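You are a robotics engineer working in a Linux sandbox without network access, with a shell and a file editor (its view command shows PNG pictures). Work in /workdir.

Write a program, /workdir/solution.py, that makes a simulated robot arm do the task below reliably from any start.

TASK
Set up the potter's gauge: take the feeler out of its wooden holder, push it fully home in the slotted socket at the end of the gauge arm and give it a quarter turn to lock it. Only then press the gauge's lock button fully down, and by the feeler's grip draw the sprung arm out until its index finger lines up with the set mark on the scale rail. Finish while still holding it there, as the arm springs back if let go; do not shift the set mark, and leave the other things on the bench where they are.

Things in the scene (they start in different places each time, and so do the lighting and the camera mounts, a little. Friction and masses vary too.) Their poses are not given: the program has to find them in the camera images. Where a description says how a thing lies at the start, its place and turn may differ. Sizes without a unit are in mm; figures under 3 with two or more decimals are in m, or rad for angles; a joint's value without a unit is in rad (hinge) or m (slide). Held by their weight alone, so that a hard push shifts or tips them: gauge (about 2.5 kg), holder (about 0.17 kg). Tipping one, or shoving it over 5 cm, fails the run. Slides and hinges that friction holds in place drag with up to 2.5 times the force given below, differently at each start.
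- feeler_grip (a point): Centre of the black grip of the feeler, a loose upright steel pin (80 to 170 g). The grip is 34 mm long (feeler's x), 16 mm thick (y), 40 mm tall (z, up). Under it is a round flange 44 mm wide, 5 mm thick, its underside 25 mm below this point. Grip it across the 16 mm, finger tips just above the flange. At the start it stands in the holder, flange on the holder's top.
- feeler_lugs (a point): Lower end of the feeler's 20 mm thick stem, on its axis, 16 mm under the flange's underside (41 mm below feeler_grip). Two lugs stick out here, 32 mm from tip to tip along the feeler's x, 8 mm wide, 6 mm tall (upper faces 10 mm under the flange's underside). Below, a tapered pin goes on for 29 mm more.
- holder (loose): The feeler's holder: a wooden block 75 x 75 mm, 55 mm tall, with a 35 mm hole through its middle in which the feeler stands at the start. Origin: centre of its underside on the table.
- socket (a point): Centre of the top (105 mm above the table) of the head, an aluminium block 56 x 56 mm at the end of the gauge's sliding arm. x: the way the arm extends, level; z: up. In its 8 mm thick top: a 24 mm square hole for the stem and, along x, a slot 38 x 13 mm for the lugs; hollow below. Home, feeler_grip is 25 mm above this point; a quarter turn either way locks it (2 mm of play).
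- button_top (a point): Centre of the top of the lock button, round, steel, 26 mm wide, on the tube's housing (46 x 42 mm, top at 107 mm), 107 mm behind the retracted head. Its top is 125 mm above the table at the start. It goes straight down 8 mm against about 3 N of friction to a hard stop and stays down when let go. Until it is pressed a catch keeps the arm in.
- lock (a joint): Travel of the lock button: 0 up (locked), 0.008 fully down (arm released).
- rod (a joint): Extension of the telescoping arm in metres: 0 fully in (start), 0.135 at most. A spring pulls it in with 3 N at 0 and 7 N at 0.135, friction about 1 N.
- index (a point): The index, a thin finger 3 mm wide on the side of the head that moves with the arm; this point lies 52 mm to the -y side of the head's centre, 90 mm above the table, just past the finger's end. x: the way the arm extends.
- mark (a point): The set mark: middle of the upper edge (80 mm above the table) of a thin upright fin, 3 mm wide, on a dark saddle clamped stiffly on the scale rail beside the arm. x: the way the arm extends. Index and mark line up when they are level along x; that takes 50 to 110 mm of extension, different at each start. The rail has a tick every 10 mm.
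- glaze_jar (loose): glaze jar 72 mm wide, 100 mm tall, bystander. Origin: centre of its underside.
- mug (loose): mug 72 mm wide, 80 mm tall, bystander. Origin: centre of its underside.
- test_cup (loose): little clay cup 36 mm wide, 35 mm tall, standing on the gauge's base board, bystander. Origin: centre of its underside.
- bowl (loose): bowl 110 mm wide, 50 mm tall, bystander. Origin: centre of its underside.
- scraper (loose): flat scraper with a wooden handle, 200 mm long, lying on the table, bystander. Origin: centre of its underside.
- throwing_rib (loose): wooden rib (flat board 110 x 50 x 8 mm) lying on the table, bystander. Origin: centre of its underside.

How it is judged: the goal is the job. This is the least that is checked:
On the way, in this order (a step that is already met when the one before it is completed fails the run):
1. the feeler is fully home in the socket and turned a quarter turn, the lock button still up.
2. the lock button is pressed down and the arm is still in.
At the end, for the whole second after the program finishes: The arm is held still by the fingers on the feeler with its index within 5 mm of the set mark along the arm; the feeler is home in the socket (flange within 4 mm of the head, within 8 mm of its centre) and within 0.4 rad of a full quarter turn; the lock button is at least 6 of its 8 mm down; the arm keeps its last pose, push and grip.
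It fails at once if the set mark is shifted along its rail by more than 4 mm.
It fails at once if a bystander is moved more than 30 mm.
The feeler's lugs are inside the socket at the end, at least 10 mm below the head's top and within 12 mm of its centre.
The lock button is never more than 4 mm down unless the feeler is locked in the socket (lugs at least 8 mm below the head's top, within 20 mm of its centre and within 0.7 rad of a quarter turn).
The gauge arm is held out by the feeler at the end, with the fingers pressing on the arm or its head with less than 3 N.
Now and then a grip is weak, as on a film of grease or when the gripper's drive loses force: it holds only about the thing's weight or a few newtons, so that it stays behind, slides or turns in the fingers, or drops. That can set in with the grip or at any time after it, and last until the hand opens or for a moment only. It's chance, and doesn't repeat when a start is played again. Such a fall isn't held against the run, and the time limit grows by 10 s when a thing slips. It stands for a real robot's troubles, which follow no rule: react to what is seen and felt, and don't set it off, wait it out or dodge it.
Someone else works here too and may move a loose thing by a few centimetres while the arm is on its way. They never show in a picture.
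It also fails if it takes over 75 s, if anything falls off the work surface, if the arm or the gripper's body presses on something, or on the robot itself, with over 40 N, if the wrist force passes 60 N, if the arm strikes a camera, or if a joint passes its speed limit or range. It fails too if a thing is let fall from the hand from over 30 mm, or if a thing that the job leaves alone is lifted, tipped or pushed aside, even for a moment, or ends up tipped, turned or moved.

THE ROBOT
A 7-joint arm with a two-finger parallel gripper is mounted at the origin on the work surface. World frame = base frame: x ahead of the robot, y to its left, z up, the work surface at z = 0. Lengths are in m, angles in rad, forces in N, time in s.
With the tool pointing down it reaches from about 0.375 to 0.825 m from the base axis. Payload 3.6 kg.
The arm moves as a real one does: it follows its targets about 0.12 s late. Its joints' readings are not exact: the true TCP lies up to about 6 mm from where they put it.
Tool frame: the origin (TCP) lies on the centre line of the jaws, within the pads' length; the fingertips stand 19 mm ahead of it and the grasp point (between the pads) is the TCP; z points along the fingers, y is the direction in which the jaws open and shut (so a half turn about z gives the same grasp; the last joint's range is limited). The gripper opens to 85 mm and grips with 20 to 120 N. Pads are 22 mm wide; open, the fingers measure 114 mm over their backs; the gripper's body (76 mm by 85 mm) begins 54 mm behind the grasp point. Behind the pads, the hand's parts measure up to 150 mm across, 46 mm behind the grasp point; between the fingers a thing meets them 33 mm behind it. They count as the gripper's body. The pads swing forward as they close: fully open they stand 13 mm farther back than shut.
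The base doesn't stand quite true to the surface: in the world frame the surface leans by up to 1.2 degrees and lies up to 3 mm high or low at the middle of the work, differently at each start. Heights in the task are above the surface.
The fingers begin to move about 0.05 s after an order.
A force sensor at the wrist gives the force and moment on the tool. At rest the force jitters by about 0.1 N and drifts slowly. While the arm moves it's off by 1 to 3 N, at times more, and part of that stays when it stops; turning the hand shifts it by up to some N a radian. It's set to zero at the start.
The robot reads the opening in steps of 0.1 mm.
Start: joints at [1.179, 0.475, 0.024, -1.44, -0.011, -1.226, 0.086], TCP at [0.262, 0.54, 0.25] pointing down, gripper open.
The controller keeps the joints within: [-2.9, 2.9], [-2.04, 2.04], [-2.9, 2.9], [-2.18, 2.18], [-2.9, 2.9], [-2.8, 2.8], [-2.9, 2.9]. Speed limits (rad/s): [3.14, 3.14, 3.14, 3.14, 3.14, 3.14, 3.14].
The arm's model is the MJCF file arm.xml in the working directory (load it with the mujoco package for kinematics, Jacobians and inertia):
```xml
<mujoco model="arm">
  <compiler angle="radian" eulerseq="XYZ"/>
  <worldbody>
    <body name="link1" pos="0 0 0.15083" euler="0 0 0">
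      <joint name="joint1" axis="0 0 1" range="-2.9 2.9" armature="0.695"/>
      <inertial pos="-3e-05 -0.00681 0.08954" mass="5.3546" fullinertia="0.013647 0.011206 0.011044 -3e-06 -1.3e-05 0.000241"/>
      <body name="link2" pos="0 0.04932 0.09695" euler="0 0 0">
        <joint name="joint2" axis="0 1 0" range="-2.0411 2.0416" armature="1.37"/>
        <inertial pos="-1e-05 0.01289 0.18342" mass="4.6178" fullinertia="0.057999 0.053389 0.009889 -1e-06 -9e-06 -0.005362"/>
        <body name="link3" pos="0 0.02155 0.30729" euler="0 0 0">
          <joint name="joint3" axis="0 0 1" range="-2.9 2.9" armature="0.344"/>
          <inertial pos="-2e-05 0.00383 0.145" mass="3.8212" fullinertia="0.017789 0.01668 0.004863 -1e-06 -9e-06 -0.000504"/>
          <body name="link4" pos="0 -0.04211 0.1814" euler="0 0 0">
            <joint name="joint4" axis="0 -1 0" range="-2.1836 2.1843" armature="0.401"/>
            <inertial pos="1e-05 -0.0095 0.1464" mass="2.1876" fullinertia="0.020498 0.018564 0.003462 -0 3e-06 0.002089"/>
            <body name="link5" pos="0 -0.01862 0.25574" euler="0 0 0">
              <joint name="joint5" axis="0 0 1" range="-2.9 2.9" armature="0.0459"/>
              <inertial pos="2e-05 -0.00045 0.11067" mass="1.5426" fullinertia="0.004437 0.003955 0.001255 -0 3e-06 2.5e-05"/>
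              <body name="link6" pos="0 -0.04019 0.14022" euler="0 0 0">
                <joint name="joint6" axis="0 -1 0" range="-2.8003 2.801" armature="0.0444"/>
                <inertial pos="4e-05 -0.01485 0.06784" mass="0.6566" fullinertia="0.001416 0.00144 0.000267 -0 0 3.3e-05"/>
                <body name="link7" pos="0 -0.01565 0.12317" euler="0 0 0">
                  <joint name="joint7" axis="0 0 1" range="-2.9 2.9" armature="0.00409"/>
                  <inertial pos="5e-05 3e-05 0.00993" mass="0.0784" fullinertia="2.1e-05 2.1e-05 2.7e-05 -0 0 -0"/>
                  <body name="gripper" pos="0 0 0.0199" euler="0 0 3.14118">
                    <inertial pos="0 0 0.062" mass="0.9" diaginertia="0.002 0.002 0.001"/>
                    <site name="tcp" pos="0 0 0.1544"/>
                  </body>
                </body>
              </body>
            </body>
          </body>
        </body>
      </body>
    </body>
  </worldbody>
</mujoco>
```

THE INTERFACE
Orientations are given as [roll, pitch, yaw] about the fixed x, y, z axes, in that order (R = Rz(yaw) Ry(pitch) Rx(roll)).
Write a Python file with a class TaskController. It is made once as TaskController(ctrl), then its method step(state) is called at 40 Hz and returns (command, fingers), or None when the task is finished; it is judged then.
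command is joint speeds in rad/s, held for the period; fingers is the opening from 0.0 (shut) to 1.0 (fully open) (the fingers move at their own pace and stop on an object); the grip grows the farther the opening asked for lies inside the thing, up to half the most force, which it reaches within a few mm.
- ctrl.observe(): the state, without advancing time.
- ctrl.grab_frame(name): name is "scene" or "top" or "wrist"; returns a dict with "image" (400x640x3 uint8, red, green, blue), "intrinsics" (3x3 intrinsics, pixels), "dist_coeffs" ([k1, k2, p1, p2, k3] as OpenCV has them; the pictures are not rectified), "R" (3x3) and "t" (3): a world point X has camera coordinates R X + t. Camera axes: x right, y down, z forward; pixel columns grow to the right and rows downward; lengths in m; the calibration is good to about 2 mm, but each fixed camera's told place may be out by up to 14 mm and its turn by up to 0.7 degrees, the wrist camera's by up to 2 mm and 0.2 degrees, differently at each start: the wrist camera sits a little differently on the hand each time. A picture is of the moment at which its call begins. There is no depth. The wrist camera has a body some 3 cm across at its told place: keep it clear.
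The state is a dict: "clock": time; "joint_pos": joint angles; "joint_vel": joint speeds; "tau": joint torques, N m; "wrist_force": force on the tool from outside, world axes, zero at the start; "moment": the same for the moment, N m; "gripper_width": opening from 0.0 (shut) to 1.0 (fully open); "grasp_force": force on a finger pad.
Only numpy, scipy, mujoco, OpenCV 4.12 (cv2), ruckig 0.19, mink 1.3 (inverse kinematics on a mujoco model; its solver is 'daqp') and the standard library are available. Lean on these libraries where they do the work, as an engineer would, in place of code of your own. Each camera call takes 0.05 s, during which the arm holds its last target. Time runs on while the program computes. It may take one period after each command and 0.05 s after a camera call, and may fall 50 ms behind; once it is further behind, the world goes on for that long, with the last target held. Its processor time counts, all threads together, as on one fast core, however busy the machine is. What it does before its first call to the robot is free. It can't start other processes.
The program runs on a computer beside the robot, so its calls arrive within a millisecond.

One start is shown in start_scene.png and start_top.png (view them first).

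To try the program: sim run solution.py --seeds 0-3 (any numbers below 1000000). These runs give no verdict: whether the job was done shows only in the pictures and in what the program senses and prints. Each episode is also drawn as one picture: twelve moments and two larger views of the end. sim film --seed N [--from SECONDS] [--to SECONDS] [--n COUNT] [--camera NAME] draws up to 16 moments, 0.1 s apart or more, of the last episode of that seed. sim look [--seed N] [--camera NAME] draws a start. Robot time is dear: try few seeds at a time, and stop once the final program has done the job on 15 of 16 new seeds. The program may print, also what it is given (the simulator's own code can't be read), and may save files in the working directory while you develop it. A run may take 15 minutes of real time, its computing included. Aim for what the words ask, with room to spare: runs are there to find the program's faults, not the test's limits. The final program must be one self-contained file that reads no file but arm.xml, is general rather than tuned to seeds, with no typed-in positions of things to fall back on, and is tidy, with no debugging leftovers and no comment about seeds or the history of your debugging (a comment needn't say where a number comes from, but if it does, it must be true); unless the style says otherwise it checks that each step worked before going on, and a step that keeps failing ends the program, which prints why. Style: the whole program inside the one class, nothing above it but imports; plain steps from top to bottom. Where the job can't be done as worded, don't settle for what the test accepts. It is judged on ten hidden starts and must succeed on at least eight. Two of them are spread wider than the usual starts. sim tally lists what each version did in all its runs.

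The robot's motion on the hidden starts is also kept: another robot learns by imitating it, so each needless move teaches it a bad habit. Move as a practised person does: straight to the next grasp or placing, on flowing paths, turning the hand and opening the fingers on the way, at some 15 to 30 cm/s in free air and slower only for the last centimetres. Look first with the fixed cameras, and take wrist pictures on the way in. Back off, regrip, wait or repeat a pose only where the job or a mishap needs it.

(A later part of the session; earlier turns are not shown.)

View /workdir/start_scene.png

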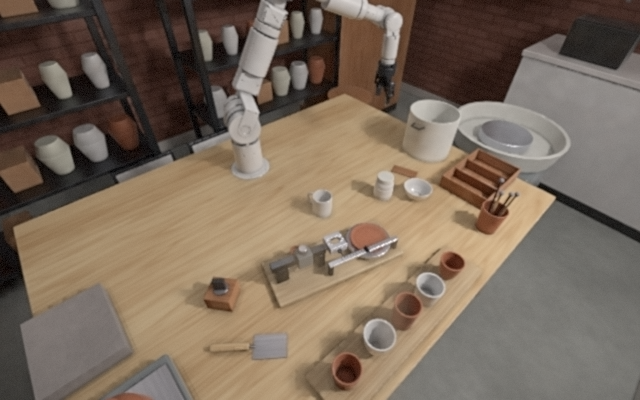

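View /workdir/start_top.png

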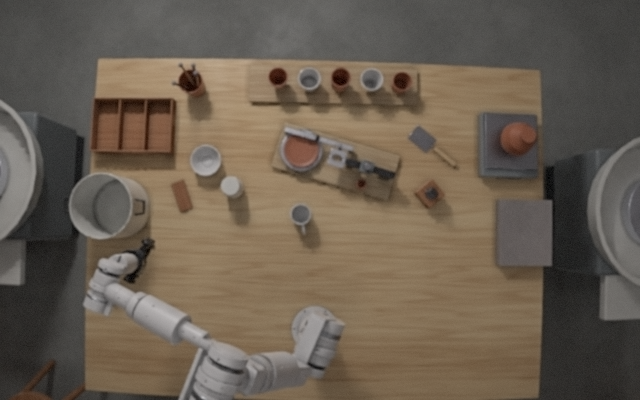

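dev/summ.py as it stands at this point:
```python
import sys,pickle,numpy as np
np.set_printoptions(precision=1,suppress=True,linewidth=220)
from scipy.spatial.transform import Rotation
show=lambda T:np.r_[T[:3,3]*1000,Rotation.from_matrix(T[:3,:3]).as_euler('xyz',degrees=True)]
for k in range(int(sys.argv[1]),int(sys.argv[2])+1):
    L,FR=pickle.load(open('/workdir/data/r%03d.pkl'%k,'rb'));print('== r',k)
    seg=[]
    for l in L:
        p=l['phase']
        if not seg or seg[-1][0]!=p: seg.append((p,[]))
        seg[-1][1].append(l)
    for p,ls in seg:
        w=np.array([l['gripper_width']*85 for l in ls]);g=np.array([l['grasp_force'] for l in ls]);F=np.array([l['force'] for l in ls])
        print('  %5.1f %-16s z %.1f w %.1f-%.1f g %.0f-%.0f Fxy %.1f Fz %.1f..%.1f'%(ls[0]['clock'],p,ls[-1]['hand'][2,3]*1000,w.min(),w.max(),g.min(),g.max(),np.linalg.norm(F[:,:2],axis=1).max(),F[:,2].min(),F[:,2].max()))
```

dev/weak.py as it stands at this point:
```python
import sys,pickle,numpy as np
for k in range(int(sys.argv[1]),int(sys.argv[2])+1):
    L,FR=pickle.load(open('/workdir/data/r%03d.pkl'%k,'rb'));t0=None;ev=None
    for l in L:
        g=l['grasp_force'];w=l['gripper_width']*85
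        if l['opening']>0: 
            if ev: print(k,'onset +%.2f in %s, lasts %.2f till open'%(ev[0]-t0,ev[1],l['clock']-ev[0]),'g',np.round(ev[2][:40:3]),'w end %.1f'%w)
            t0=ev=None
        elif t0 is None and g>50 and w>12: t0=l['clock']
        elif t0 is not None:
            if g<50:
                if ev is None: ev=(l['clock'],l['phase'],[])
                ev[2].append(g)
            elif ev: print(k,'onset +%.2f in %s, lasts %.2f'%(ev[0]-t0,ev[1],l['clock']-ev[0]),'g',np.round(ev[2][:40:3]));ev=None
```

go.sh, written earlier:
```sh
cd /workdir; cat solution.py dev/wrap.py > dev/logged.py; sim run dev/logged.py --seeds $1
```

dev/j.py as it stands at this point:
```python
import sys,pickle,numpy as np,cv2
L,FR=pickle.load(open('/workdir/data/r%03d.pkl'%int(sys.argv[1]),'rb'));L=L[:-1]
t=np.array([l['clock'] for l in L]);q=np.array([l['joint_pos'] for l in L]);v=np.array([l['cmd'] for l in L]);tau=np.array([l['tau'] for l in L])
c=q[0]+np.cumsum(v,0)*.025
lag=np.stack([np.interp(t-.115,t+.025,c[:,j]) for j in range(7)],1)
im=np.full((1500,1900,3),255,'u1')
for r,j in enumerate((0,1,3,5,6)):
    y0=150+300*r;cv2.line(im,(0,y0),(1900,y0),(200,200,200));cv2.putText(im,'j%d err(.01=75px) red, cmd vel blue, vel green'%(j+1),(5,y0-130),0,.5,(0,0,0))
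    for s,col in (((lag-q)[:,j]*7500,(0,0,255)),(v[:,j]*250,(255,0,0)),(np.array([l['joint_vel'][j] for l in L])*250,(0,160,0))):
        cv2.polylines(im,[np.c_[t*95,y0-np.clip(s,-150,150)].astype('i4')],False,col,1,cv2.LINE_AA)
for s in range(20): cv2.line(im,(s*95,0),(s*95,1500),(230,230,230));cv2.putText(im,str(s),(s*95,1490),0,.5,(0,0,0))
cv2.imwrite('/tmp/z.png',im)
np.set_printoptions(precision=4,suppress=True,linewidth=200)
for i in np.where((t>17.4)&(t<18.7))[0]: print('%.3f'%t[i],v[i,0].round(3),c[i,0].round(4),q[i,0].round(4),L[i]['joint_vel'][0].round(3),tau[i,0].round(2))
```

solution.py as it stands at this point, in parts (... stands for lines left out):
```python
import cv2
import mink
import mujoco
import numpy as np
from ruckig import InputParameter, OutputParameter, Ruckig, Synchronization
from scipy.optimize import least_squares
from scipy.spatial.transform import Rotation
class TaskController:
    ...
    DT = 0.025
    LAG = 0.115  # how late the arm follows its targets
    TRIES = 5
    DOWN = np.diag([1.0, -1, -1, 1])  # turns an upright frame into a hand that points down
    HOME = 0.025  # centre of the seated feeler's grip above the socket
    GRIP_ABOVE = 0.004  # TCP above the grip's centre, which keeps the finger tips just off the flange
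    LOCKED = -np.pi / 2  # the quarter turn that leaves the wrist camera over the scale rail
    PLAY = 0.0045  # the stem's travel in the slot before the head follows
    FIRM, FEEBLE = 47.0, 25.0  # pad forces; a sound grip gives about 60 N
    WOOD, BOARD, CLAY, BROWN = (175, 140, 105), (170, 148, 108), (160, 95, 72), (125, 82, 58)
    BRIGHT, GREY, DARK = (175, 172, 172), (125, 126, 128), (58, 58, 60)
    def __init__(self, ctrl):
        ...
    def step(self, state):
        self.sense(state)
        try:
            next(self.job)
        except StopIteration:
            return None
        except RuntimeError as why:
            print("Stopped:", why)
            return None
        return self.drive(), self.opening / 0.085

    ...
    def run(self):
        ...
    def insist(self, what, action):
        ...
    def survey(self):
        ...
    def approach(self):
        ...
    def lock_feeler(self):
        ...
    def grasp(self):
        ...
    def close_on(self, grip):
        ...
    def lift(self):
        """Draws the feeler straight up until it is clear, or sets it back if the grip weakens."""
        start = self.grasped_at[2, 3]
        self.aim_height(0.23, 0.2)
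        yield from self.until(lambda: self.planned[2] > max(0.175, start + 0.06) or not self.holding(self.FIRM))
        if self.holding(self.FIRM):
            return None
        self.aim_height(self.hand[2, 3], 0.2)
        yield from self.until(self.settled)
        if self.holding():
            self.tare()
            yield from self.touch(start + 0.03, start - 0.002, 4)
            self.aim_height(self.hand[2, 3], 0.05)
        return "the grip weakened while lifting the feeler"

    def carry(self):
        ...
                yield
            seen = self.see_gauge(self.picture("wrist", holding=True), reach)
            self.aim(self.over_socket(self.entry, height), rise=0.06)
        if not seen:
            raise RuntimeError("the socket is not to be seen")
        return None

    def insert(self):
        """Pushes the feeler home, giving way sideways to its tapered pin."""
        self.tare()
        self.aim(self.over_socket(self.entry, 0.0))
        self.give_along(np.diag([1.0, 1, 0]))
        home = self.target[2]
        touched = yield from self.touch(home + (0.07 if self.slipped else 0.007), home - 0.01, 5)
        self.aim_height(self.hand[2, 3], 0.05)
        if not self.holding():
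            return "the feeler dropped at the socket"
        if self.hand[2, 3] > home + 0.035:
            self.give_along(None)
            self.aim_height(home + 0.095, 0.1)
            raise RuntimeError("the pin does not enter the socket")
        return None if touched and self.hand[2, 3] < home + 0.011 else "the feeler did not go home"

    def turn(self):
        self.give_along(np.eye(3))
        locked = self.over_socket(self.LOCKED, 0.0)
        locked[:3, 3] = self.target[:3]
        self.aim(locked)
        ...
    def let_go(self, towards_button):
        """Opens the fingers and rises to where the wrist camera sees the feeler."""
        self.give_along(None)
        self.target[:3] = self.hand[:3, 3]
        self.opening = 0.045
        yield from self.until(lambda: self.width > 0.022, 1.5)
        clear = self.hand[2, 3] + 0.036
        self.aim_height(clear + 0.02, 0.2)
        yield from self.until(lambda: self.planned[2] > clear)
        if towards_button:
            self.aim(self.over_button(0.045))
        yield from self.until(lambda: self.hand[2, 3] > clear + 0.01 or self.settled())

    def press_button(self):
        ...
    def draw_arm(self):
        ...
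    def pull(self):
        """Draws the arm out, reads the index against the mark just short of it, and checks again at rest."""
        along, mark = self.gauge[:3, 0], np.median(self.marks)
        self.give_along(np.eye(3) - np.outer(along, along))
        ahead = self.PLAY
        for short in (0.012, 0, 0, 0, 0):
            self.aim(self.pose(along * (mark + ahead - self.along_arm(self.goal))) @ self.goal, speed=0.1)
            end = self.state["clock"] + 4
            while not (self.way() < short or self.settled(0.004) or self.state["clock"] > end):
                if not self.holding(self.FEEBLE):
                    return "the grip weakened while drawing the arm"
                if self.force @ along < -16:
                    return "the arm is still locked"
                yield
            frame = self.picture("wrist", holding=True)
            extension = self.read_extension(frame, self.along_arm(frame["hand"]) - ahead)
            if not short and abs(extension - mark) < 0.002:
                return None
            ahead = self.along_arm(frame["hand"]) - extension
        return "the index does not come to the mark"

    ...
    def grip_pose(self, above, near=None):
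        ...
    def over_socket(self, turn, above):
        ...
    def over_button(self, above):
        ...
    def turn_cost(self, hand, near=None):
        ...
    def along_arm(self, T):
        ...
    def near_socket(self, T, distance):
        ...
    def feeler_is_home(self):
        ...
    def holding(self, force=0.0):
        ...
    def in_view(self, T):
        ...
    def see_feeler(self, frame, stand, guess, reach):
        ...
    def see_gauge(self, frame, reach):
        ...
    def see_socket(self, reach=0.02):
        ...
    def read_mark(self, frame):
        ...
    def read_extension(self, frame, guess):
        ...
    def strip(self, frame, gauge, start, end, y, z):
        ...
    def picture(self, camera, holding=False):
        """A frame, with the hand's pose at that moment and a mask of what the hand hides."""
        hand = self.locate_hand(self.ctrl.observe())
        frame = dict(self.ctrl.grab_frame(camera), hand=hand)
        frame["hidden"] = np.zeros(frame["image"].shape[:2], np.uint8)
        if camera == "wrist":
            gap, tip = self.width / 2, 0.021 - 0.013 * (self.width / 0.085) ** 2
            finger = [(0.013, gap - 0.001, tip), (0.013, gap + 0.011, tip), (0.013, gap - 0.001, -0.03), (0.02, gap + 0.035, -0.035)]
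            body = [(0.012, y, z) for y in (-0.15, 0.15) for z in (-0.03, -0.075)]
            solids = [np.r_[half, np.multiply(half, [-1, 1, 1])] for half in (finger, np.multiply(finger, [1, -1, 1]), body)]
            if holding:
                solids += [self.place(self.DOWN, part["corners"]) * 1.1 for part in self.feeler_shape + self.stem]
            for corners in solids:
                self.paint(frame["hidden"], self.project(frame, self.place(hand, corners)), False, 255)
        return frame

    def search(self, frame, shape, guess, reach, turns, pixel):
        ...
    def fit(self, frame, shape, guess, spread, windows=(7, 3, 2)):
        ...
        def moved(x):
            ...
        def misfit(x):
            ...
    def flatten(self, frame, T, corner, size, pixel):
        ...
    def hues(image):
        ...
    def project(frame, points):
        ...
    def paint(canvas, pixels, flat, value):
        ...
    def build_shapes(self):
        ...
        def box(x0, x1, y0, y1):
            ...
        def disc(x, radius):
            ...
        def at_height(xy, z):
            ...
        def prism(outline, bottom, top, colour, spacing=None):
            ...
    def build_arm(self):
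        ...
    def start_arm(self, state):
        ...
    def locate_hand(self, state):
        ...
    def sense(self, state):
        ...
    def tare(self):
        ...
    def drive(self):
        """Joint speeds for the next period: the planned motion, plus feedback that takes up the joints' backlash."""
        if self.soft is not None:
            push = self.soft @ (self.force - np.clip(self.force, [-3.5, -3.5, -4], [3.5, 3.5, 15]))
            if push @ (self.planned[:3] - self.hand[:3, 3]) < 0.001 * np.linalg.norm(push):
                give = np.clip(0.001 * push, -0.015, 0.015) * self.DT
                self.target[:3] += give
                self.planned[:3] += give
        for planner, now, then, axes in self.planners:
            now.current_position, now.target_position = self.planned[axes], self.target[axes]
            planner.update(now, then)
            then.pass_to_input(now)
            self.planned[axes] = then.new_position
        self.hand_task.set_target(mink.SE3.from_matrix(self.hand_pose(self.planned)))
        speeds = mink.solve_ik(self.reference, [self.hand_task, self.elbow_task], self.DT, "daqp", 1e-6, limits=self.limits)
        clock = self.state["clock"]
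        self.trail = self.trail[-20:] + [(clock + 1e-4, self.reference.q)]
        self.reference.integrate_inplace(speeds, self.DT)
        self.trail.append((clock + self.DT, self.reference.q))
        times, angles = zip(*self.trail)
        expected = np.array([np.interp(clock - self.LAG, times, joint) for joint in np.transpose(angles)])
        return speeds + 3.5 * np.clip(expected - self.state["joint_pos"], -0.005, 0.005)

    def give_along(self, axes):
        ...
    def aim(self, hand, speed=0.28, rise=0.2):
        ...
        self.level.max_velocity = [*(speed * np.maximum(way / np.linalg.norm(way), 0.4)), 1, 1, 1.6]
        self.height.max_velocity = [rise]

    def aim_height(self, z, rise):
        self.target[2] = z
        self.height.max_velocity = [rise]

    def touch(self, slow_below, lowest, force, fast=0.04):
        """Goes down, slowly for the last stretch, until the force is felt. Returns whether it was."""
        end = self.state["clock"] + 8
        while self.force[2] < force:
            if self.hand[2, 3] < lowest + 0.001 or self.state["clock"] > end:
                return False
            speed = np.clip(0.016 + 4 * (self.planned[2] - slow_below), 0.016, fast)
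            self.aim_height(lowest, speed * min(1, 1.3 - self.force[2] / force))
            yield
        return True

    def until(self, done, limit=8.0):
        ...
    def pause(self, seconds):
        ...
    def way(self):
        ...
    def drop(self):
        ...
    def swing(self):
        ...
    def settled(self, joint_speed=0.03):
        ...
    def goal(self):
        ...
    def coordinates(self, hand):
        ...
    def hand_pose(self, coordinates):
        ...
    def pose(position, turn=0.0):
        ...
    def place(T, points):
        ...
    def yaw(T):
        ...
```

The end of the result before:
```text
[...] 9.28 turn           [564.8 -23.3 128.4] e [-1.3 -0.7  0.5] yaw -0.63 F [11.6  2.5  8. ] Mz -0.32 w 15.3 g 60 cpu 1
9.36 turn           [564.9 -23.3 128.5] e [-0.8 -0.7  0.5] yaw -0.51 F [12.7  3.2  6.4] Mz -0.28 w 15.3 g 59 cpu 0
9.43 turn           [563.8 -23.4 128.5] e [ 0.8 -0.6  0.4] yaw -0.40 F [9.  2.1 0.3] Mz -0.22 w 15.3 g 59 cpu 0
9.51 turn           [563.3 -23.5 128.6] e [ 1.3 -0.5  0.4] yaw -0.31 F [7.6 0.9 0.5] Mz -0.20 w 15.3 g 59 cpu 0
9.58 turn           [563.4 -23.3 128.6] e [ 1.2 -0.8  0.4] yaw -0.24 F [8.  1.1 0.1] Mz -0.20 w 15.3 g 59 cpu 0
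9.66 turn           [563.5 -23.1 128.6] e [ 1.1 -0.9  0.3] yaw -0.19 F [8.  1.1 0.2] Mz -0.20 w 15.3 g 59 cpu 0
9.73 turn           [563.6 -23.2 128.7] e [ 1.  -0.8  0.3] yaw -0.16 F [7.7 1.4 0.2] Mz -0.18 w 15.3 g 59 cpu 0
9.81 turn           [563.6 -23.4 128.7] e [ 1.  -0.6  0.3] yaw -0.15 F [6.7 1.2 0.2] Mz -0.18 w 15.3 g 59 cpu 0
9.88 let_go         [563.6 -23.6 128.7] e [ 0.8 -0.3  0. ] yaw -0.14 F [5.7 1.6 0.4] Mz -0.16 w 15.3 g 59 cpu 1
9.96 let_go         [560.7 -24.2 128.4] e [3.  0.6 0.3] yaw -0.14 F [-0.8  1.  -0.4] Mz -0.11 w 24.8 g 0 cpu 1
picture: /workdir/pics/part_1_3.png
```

```bash
cd /workdir; cat > dev/j.py <<'E'
import sys,pickle,numpy as np,cv2
rows=[]
for k in sys.argv[3:]:
    L,FR=pickle.load(open('/workdir/data/r%03d.pkl'%int(k),'rb'));L=L[:-1];j=int(sys.argv[1]);a=float(sys.argv[2])
    t=np.array([l['clock'] for l in L]);q=np.array([l['joint_pos'][j] for l in L]);v=np.array([l['cmd'][j] for l in L]);tau=np.array([l['tau'][j] for l in L])
    c=q[0]+np.cumsum(v)*.025
    lag=np.interp(t-.115,np.ravel(np.c_[t+1e-4,t+.025]),np.ravel(np.c_[np.r_[q[0],c[:-1]],c]))
    im=np.full((400,1900,3),255,'u1');y0=200;S=190
    for y in range(0,400,50): cv2.line(im,(0,y),(1900,y),(220,220,220) if y!=200 else (0,0,0))
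    ref=np.median(q[(t>a+3)&(t<a+5)])
    for s,col in (((lag-q)*1e4,(0,0,255)),((lag-ref)*1e4,(255,0,0)),((q-ref)*1e4,(0,160,0)),((tau-(0 if j==0 else np.median(tau)))*15,(150,150,150))):
        cv2.polylines(im,[np.c_[(t-a)*S,y0-np.clip(s,-199,199)].astype('i4')],False,col,1,cv2.LINE_AA)
    for s in range(11): cv2.putText(im,str(s+a),(s*S,390),0,.5,(0,0,0))
    rows.append(im)
cv2.imwrite('/tmp/z.png',cv2.vconcat(rows))
E
python dev/j.py 0 4 9 11 12 13
```

View /tmp/z.png

View /workdir/pics/part_1_3.png

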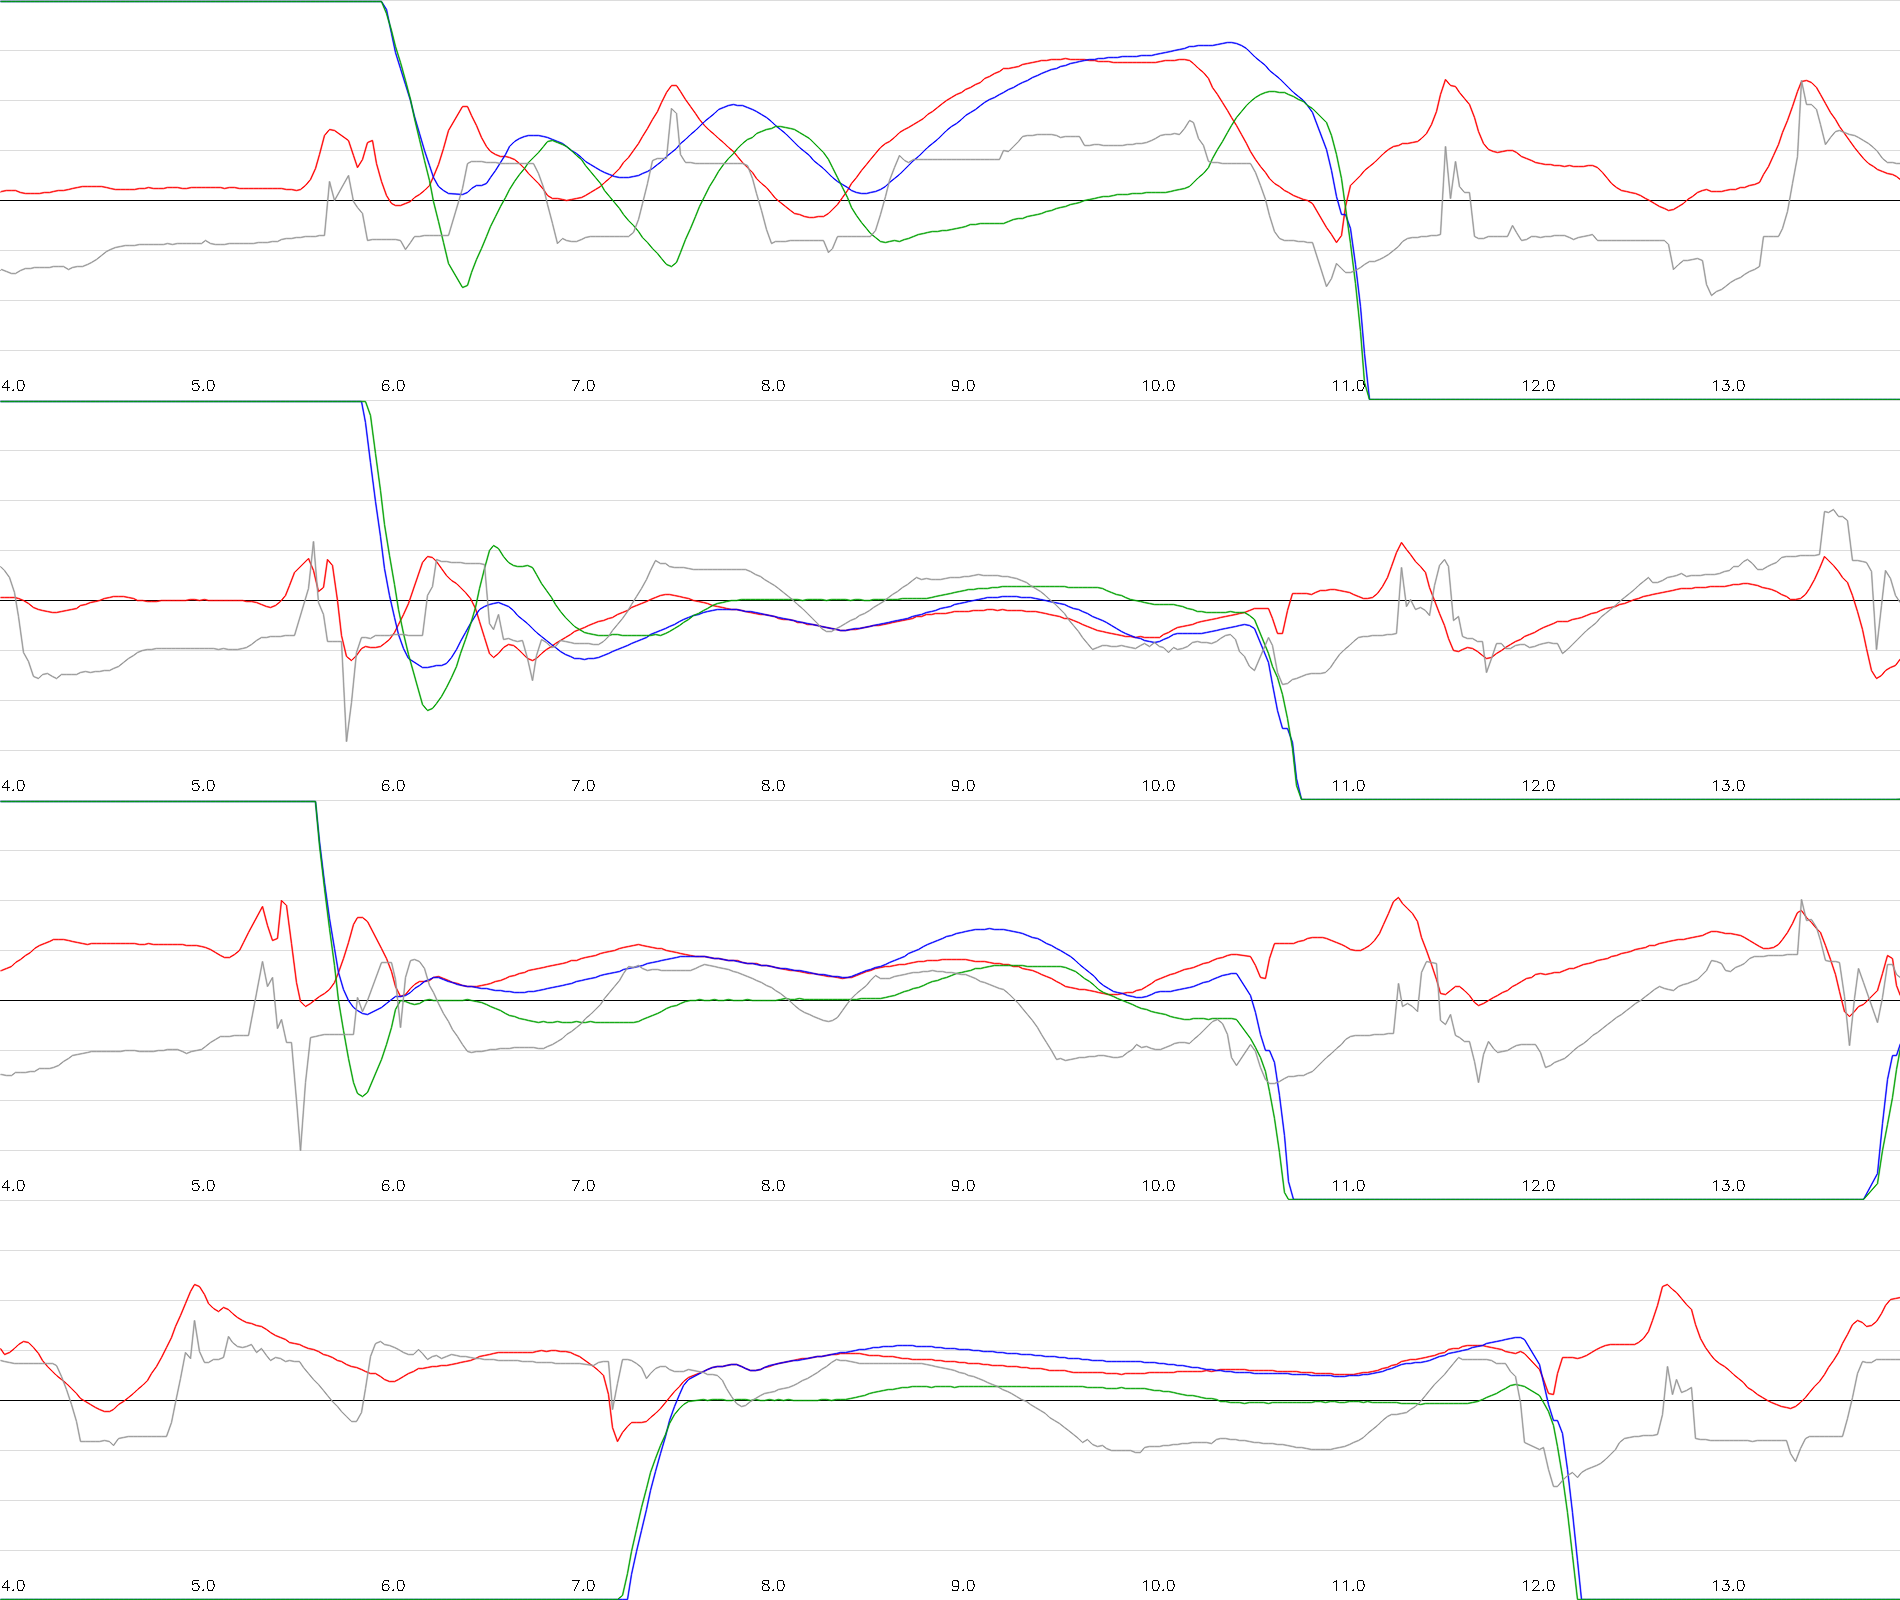

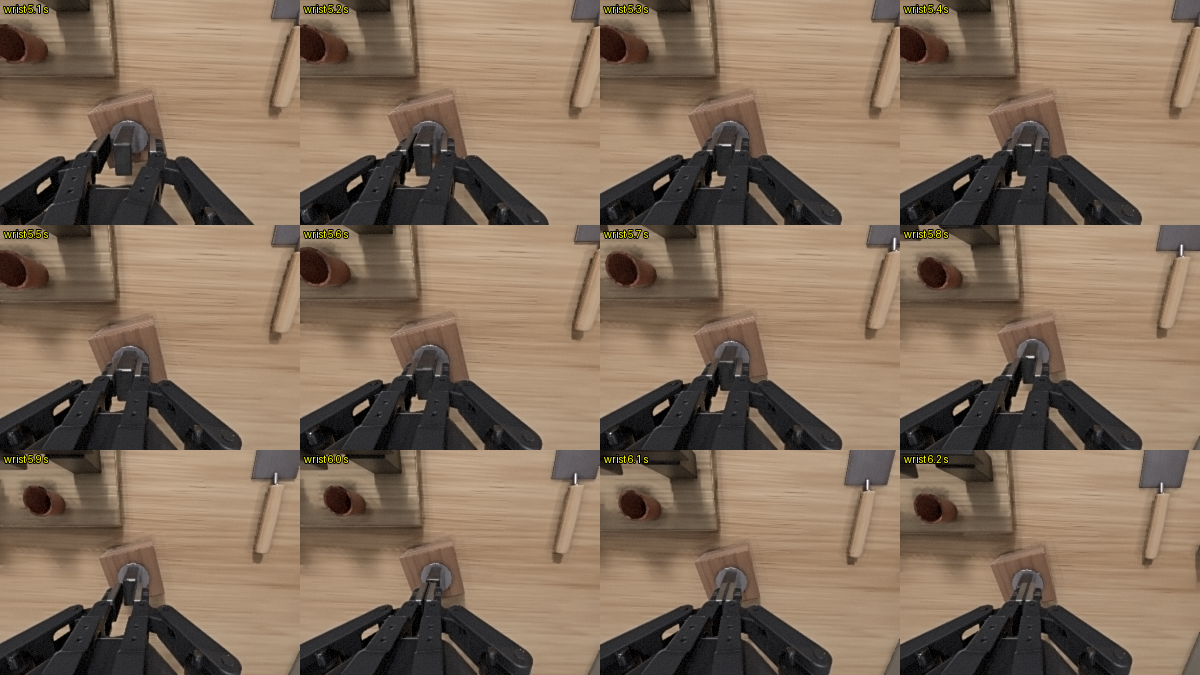

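```bash
cd /workdir; cat > dev/ed.py <<'E'
class Ed:
    def __init__(s,p='/workdir/solution.py'): s.p=p; s.s=open(p).read()
    def rep(s,a,b):
        assert s.s.count(a)==1,(a,s.s.count(a)); s.s=s.s.replace(a,b)
    def cut(s,a,b,new):
        i=s.s.index(a); j=s.s.index(b,i); s.s=s.s[:i]+new+s.s[j:]
    def save(s): open(s.p,'w').write(s.s)
E
python - <<'E'
import sys;sys.path.insert(0,'/workdir/dev')
from ed import Ed
e=Ed()
e.cut('        self.aim_height(self.hand[2, 3], 0.2)\n        yield from self.until(self.settled)','    def insert(','''        self.brake()
        yield from self.until(lambda: self.settled() or not self.holding())
        if self.holding():
            self.tare()
            yield from self.touch(start + 0.045, start - 0.002, 4, unless=lambda: not self.holding())
            self.aim_height(self.hand[2, 3], 0.05)
        return "the grip weakened while lifting the feeler"

    def carry(self):
        """Brings the feeler over the socket, lugs along the slot and wrist camera ahead, looking twice on the way in."""
        travel = (self.gauge - self.hand)[:3, 3]
        if self.near_socket(self.hand, 0.05):
            self.entry = min((0, np.pi), key=lambda turn: self.turn_cost(self.over_socket(turn, 0)))
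        else:
            self.entry = 0 if travel @ self.gauge[:3, 0] > 0 else np.pi
        self.slipped = False
        for height, way, swing, reach in ((0.095, 0.085, 0.7, 0.06), (0.06, 0.001, 0.02, 0.03)):
            self.aim(self.over_socket(self.entry, max(height, 0.095)))
            while self.way() > way or self.swing() > swing or self.drop() > 0.012:
                if self.way() < 0.03 and height < 0.095:
                    self.aim_height(self.over_socket(self.entry, height)[2, 3], 0.08)
                self.slipped |= not self.holding(self.FIRM)
                if not self.holding():
                    self.brake()
                    return "the feeler dropped on the way to the socket"
                yield
            seen = self.see_gauge(self.picture("wrist", holding=True), reach)
        if not seen:
            raise RuntimeError("the socket is not to be seen")
        return None

''')
e.rep('''        self.give_along(None)
        self.target[:3] = self.hand[:3, 3]
        self.opening = 0.045
        yield from self.until(lambda: self.width > 0.022, 1.5)
        clear = self.hand[2, 3] + 0.036
        self.aim_height(clear + 0.02, 0.2)
        yield from self.until(lambda: self.planned[2] > clear)
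''','''        self.give_along(None)
        if self.holding():
            self.target[:3] = self.hand[:3, 3]
            self.feeler = self.hand @ self.DOWN @ self.pose([0, 0, -self.GRIP_ABOVE])
        self.opening = 0.045
        yield from self.until(lambda: self.width > 0.022, 1.5)
        clear = self.feeler[2, 3] + 0.04
        self.aim_height(max(clear + 0.02, self.target[2]), 0.2)
        yield from self.until(lambda: self.planned[2] > clear)
''')
e.rep('''            end = self.state["clock"] + 4
            while not (self.way() < short or self.settled(0.004) or self.state["clock"] > end):
                if not self.holding(self.FEEBLE):
                    return''','''            end = self.state["clock"] + 4
            while not (self.way() < short or self.settled(0.004) or self.state["clock"] > end):
                if self.holding(self.FEEBLE):
                    last_firm = self.state["clock"]
                if self.state["clock"] > last_firm + 0.6 or self.width > 0.0175:
                    return''')
e.rep("        ahead = self.PLAY\n",'        ahead, last_firm = self.PLAY, self.state["clock"]\n')
e.rep('''                return None
            ahead =''','''                return None if self.holding(self.FEEBLE) else "the grip is too weak to hold the arm"
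            ahead =''')
e.rep("[-3.5, -3.5, -4], [3.5, 3.5, 15]","-3, [3, 3, 7]")
e.rep('''        return speeds + 3.5 * np.clip(expected - self.state["joint_pos"], -0.005, 0.005)''','''        gain = 2.0 if clock > self.picture_time + 0.3 else 0.0  # a picture holds the arm up for a moment
        return speeds + gain * np.clip(expected - self.state["joint_pos"], -0.005, 0.005)''')
e.rep('''        hand = self.locate_hand(self.ctrl.observe())
''','''        state = self.ctrl.observe()
        hand, self.picture_time = self.locate_hand(state), state["clock"]
''')
e.rep('''    def touch(self, slow_below, lowest, force, fast=0.04):''','''    def brake(self):
        """Aims at where the present motion can come to rest."""
        for _, now, _, axes in self.planners:
            speed = np.array(now.current_velocity)
            self.target[axes] = self.planned[axes] + speed * (np.abs(speed) / (2 * np.array(now.max_acceleration)) + 0.08)

    def touch(self, slow_below, lowest, force, fast=0.04, unless=lambda: False):''')
e.rep('''self.state["clock"] > end:
                return False''','''self.state["clock"] > end or unless():
                return False''')
e.save()
E
cat > dev/drop.py <<'E'

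Logged = TaskController
class TaskController(Logged):
    def run(s):
        s.survey()
        yield from s.approach()
        while True:
            t=(yield from s.grasp()) or (yield from s.lift())
            if not t: break
            yield from s.let_go(False)
        g=s.carry(); total=np.linalg.norm((s.gauge-s.hand)[:2,3]); frac=np.random.default_rng(int(abs(s.gauge[0,3])*1e7)).uniform(.12,.95)
        for _ in g:
            if np.linalg.norm((s.gauge-s.hand)[:2,3])<frac*total: break
            yield
        s.opening=.02; at=s.hand.copy(); print('frac',frac)
        yield from s.pause(.2)
        at[:2,3]=s.hand[:2,3]-.05*at[:2,0]; at[2,3]=.22
        s.opening=.085; s.aim(at); yield from s.until(s.settled); yield from s.pause(1.5)
        s.picture('wrist'); s.picture('top'); s.picture('scene')
E
cat solution.py dev/wrap.py dev/drop.py > dev/dropped.py; sim run dev/dropped.py --seeds 20-27 | grep -v -e printed -e drawn; ls data | tail -9
cat > dev/last.py <<'E'
import sys,pickle,numpy as np,cv2
ims=[]
for k in range(int(sys.argv[1]),int(sys.argv[2])+1):
    L,FR=pickle.load(open('/workdir/data/r%03d.pkl'%k,'rb'))
    im=[f for f in FR if f['cam']=='wrist'][-1]['image'][...,::-1].copy();cv2.putText(im,str(k),(5,30),0,1,(255,255,255),2);ims.append(im)
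while len(ims)%3: ims.append(ims[0]*0)
cv2.imwrite('/tmp/z.png',cv2.vconcat([cv2.hconcat(ims[i:i+3]) for i in range(0,len(ims),3)]))
E
python dev/last.py 14 21
```

View /tmp/z.png

```text
seed 20: ran (9.45 s, 0.17 s of it while the program computed)
  peaks (forces smoothed over 0.04 s; joint_speed as a share of its limit): {'wrist_N': 4.99, 'joint_speed': 0.31}
    frac 0.833945506290142
    r014 approach@0.0 grasp@1.3 lift@3.1 marks [] ext [] herr 0.0
seed 21: ran (9.68 s, 0.18 s of it while the program computed)
  peaks (forces smoothed over 0.04 s; joint_speed as a share of its limit): {'wrist_N': 5.02, 'joint_speed': 0.43}
    frac 0.5198541459392211
    r015 approach@0.0 grasp@1.4 lift@3.2 marks [] ext [] herr 0.0
seed 22: ran (12.74 s, 0.17 s of it while the program computed)
  peaks (forces smoothed over 0.04 s; joint_speed as a share of its limit): {'wrist_N': 3.36, 'joint_speed': 0.19}
    frac 0.6260883148021694
    r016 approach@0.0 grasp@4.3 lift@6.0 marks [] ext [] herr 0.0
seed 23: ran (14.65 s, 0.17 s of it while the program computed)
  peaks (forces smoothed over 0.04 s; joint_speed as a share of its limit): {'wrist_N': 4.05, 'joint_speed': 0.51}
    frac 0.9048932276901557
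    r017 approach@0.0 grasp@4.2 lift@8.5 marks [] ext [] herr 0.0
seed 24: ran (12.81 s, 0.16 s of it while the program computed)
  peaks (forces smoothed over 0.04 s; joint_speed as a share of its limit): {'wrist_N': 7.64, 'joint_speed': 0.49}
    frac 0.20106611624319654
    r019 approach@0.0 grasp@4.0 lift@6.1 marks [] ext [] herr 0.0
seed 25: ran (10.12 s, 0.17 s of it while the program computed)
  peaks (forces smoothed over 0.04 s; joint_speed as a share of its limit): {'wrist_N': 4.51, 'joint_speed': 0.24}
    frac 0.15608869884583595
    r018 approach@0.0 grasp@1.2 lift@3.1 marks [] ext [] herr 0.0
seed 26: ran (12.42 s, 0.17 s of it while the program computed)
  peaks (forces smoothed over 0.04 s; joint_speed as a share of its limit): {'wrist_N': 5.74, 'joint_speed': 0.22}
    frac 0.5299736754012284
    r020 approach@0.0 grasp@3.7 lift@5.6 marks [] ext [] herr 0.0
seed 27: ran (12.32 s, 0.19 s of it while the program computed)
  peaks (forces smoothed over 0.04 s; joint_speed as a share of its limit): {'wrist_N': 4.96, 'joint_speed': 0.2}
    frac 0.31209004305083227
    r021 approach@0.0 grasp@3.6 lift@5.4 marks [] ext [] herr 0.0
8 run
s003.pkl
s004.pkl
s005.pkl
s006.pkl
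s007.pkl
s008.pkl
s009.pkl
s010.pkl
s011.pkl
```

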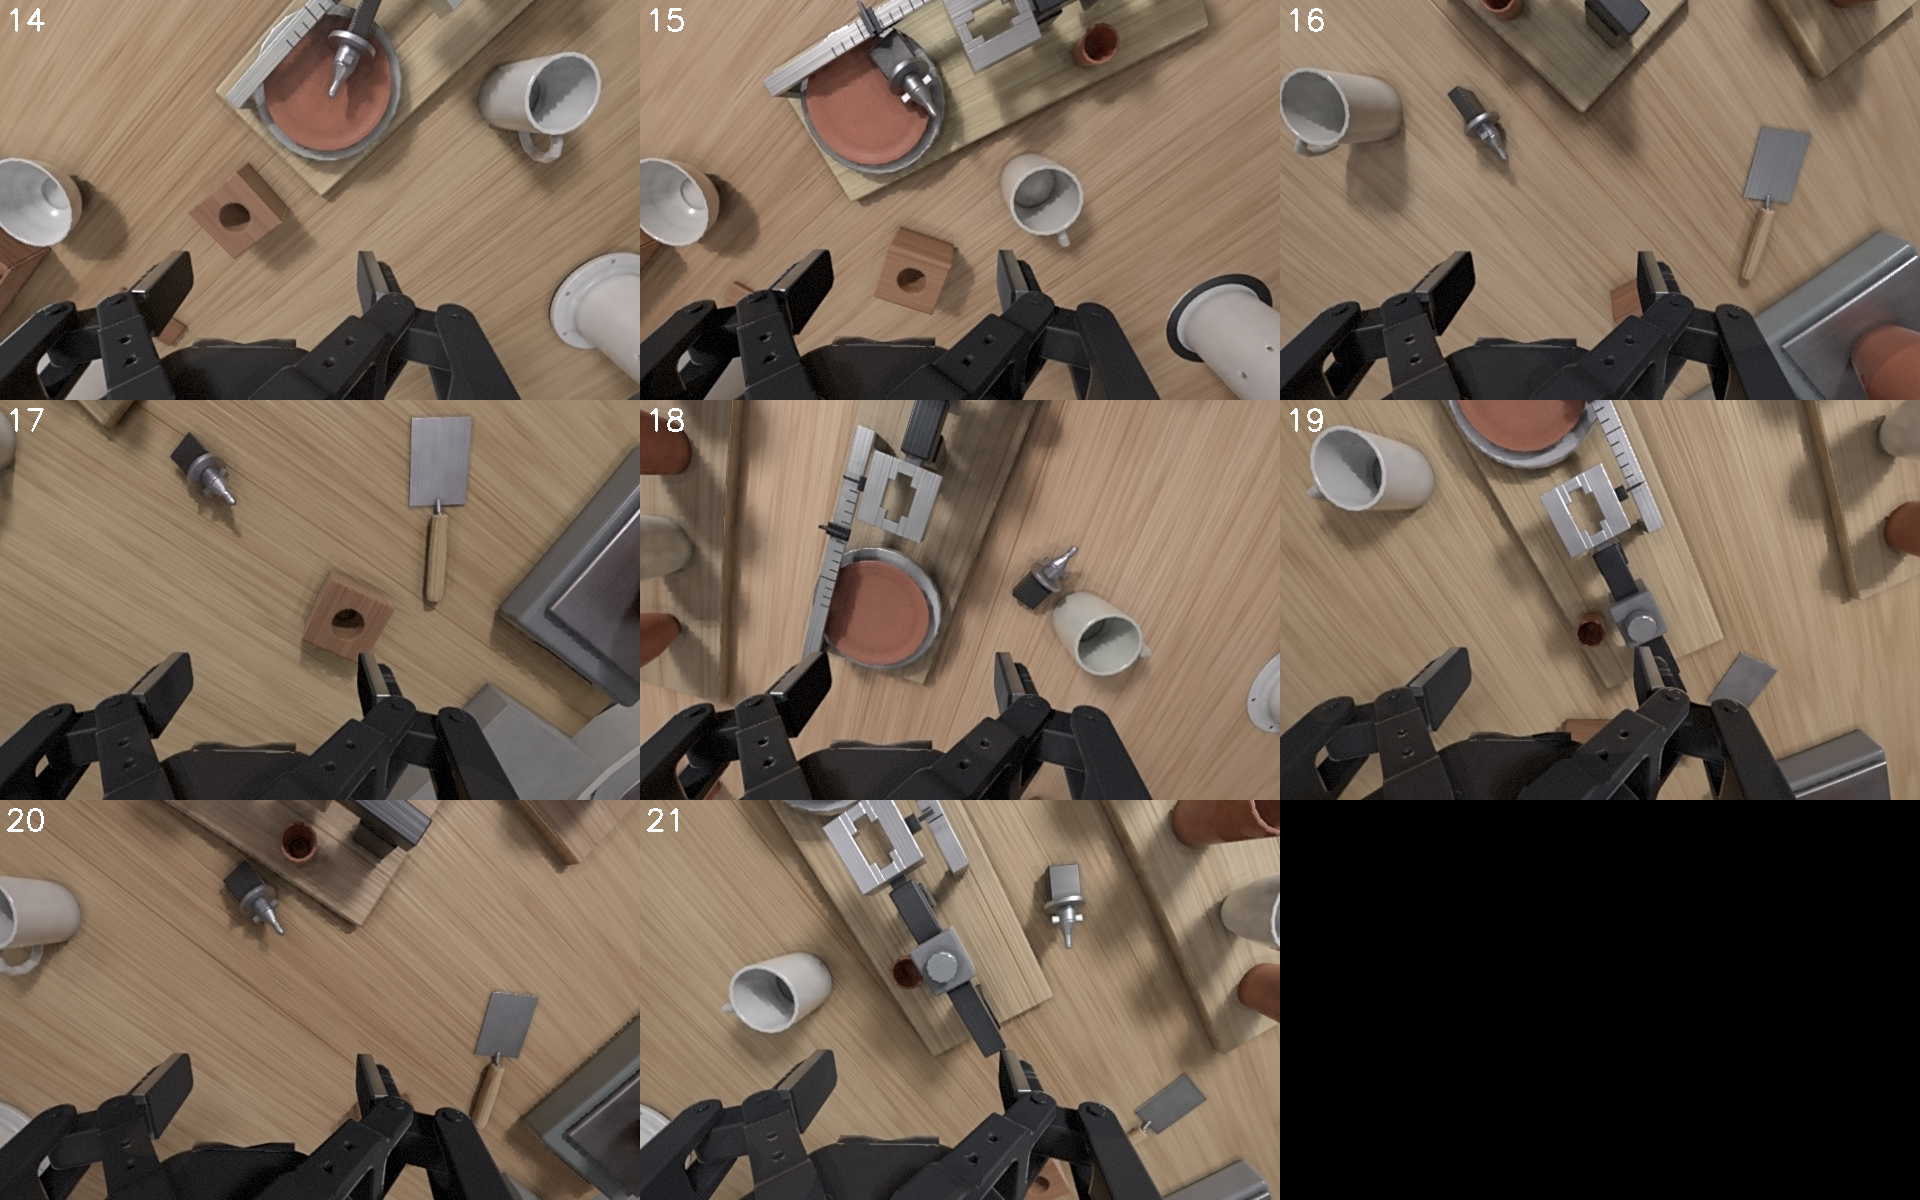

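```bash
cd /workdir; python dev/summ.py 17 17; python dev/show.py 17 | cut -c1-110; cat solution.py dev/wrap.py > dev/logged.py; sh dev/go.sh 30-41 | grep -v -e printed -e drawn; python dev/weak.py 14 33
```

```text
== r 17
    0.0 approach         z 183.8 w 55.0-85.0 g 0-0 Fxy 2.8 Fz -1.2..1.6
    4.2 grasp            z 209.8 w 55.0-55.0 g 0-0 Fxy 2.1 Fz -1.5..1.7
    6.6 grasp/close_on   z 91.9 w 15.2-55.0 g 0-61 Fxy 2.0 Fz -1.2..3.3
    8.5 lift             z 149.3 w 15.2-15.2 g 59-60 Fxy 2.4 Fz -3.7..4.1
    9.1                  z 220.4 w 15.2-85.0 g 0-59 Fxy 3.7 Fz -2.2..0.9
0.00 top [ 261.5  537.7  248.6 -179.8    0.3   64. ]
      search 9 0.73 [611.9  75.7 105.    0.    0.   72. ] in hand 
      search 9 0.77 [618.3  78.2 105.    0.    0.   76.5] in hand 
      search 3 0.84 [ 456. -432.   80.    0.    0.   45.] in hand 
      search 3 0.82 [ 454.6 -436.2   80.     0.     0.    15. ] in hand 
4.17 wrist [ 454.  -397.6  183.7  180.    -0.    16.7]
      search 3 0.83 [ 453.8 -434.4   80.     0.     0.   -75. ] in hand 
      fit 2 0.64 [ 454.3 -434.1   82.5   -1.5   -2.   -79.5] in hand [ -10.1  -34.9 -101.3   -1.5   -1.9  -96.
5.30 wrist [ 454.2 -436.4  145.6 -179.9    0.1   76.4]
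      search 3 0.87 [ 454.3 -434.1   82.5    0.     0.  -154.5] in hand 
      fit 2 0.92 [ 454.7 -432.7   85.8    1.1    0.1 -154.6] in hand [  3.8   0.3 -59.8   1.1   0.2 129.1]
6.58 wrist [ 454.5 -433.3  209.8 -180.    -0.    48.8]
      search 3 0.89 [ 454.7 -432.7   85.8    0.     0.  -154.6] in hand 
      fit 2 0.94 [ 454.8 -433.5   87.6    0.7    1.8 -154.5] in hand [   0.    -0.4 -122.1    0.7    1.8  156.
13.20 wrist [ 452.9 -366.2  220.4  179.7   -0.    33.3]
13.20 top [ 452.9 -366.2  220.4  179.7   -0.    33.3]
13.20 scene [ 452.9 -366.2  220.4  179.7   -0.    33.3]
seed 30: ran (28.08 s, 0.18 s of it while the program computed)
  peaks (forces smoothed over 0.04 s; joint_speed as a share of its limit): {'wrist_N': 21.71, 'joint_speed': 0.56}
    23.8 s: the index does not come to the mark
    r024 approach@0.0 grasp@3.6 lift@6.6 carry@7.3 insert@9.1 turn@11.1 let_go@12.8 press_button@13.4 draw_arm@16.0 marks [97.5 98.  97.5] ext [[71.8, 71.3], [95.5, 92.0], [96.5, 94.5], [96.9, 99.9], [99.3, 102.8], [71.6, 69.1], [95.6, 95.1], [95.5, 97.0]] herr 2.2
seed 31: ran (19.58 s, 0.18 s of it while the program computed)
  peaks (forces smoothed over 0.04 s; joint_speed as a share of its limit): {'wrist_N': 20.55, 'joint_speed': 0.55}
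    r022 approach@0.0 grasp@3.3 lift@5.2 carry@5.8 insert@7.8 turn@9.8 let_go@11.4 press_button@12.0 draw_arm@14.5 marks [73.5 73.5] ext [[43.5, 41.5], [71.2, 71.2], [71.5, 72.0]] herr 2.5
seed 32: ran (25.38 s, 0.18 s of it while the program computed)
  peaks (forces smoothed over 0.04 s; joint_speed as a share of its limit): {'wrist_N': 19.59, 'joint_speed': 0.57}
    8.8 s: the grip weakened while lifting the feeler
    r026 approach@0.0 grasp@4.2 lift@7.6 let_go@8.1 grasp@8.8 lift@10.0 carry@10.6 insert@13.4 turn@15.3 let_go@17.0 press_button@17.6 draw_arm@20.4 marks [93.5 93.5] ext [[68.5, 68.0], [91.9, 93.4]] herr 0.6
seed 33: ran (18.63 s, 0.18 s of it while the program computed)
  peaks (forces smoothed over 0.04 s; joint_speed as a share of its limit): {'wrist_N': 22.83, 'joint_speed': 0.57}
    r023 approach@0.0 grasp@1.1 lift@3.5 carry@4.2 insert@6.5 turn@8.8 let_go@10.4 press_button@11.1 draw_arm@13.6 marks [85. 85.] ext [[60.1, 61.1], [84.2, 84.2]] herr 2.3
seed 34: ran (20.12 s, 0.17 s of it while the program computed)
  peaks (forces smoothed over 0.04 s; joint_speed as a share of its limit): {'wrist_N': 19.29, 'joint_speed': 0.52}
    r025 approach@0.0 grasp@1.2 lift@3.1 carry@3.8 insert@6.3 turn@10.2 let_go@11.8 press_button@12.4 draw_arm@14.9 marks [78.5 78.5] ext [[48.4, 48.4], [77.2, 77.7]] herr 2.5
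seed 35: ran (20.77 s, 0.2 s of it while the program computed)
  peaks (forces smoothed over 0.04 s; joint_speed as a share of its limit): {'wrist_N': 18.05, 'joint_speed': 0.54}
    r027 approach@0.0 grasp@3.8 lift@5.8 carry@6.4 insert@8.7 turn@10.8 let_go@12.4 press_button@13.1 draw_arm@15.6 marks [56.  55.5] ext [[25.8, 26.3], [54.2, 54.4]] herr 4.0
seed 36: ran (17.92 s, 0.2 s of it while the program computed)
  peaks (forces smoothed over 0.04 s; joint_speed as a share of its limit): {'wrist_N': 19.84, 'joint_speed': 0.53}
    r028 approach@0.0 grasp@1.4 lift@3.2 carry@3.9 insert@5.7 turn@7.9 let_go@9.5 press_button@10.2 draw_arm@12.6 marks [92.5 92. ] ext [[61.9, 60.4], [90.8, 91.3]] herr 3.5
seed 37: ran (22.82 s, 0.17 s of it while the program computed)
  peaks (forces smoothed over 0.04 s; joint_speed as a share of its limit): {'wrist_N': 21.12, 'joint_speed': 0.52}
    r031 approach@0.0 grasp@4.1 lift@7.8 carry@8.3 insert@11.1 turn@12.9 let_go@14.5 press_button@15.1 draw_arm@17.6 marks [69.  68.5] ext [[41.4, 41.4], [68.1, 68.1]] herr 4.1
seed 38: ran (17.95 s, 0.17 s of it while the program computed)
  peaks (forces smoothed over 0.04 s; joint_speed as a share of its limit): {'wrist_N': 22.84, 'joint_speed': 0.58}
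    r029 approach@0.0 grasp@1.2 lift@3.1 carry@3.8 insert@6.1 turn@8.3 let_go@9.9 press_button@10.5 draw_arm@13.1 marks [106. 106.] ext [[81.5, 83.0], [105.4, 104.9]] herr 1.9
seed 39: ran (19.97 s, 0.19 s of it while the program computed)
  peaks (forces smoothed over 0.04 s; joint_speed as a share of its limit): {'wrist_N': 25.74, 'joint_speed': 0.57}
    r030 approach@0.0 grasp@3.4 lift@5.3 carry@5.9 insert@8.3 turn@10.4 let_go@12.0 press_button@12.7 draw_arm@15.2 marks [85.5 85. ] ext [[59.5, 58.2], [83.8, 83.8]] herr 2.9
seed 40: stopped at 13.62 s: the force at the wrist passed 60 N (13.62 s, 0.18 s of it while the program computed)
  peaks (forces smoothed over 0.04 s; joint_speed as a share of its limit): {'wrist_N': 61.11, 'joint_speed': 0.57}
    13.0 s: the feeler is not locked in the socket
seed 41: ran (28.95 s, 0.17 s of it while the program computed)
  peaks (forces smoothed over 0.04 s; joint_speed as a share of its limit): {'wrist_N': 31.93, 'joint_speed': 0.54}
    8.5 s: the grip weakened while lifting the feeler
    13.1 s: the grip weakened while lifting the feeler
    r032 approach@0.0 grasp@3.5 lift@7.3 let_go@7.9 grasp@8.5 lift@9.8 let_go@12.3 grasp@13.1 lift@14.2 carry@14.8 insert@17.1 turn@19.1 let_go@20.8 press_button@21.4 draw_arm@24.1 marks [101.5 101.5] ext [[75.2, 73.7], [99.1, 102.1]] herr 1.2
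12 run
25 onset +1.20 in carry, lasts 0.12 g [43. 10.]
26 onset +0.25 in lift, lasts 0.33 till open g [31.  8.  6.  4.  0.] w end 9.4
32 onset +0.22 in lift, lasts 0.40 till open g [43.  6.  4.  3.  3.  1.] w end 10.2
32 onset +0.23 in lift, lasts 2.42 till open g [43.  6.  4.  3.  3.  5.  5.  7.  5.  5.  5.  5.  5.  5.] w end 15.9
Traceback (most recent call last):
  File "/workdir/dev/weak.py", line 3, in <module>
    L,FR=pickle.load(open('/workdir/data/r%03d.pkl'%k,'rb'));t0=None;ev=None
                     ~~~~^^^^^^^^^^^^^^^^^^^^^^^^^^^^^^^^^^
FileNotFoundError: [Errno 2] No such file or directory: '/workdir/data/r033.pkl'
```

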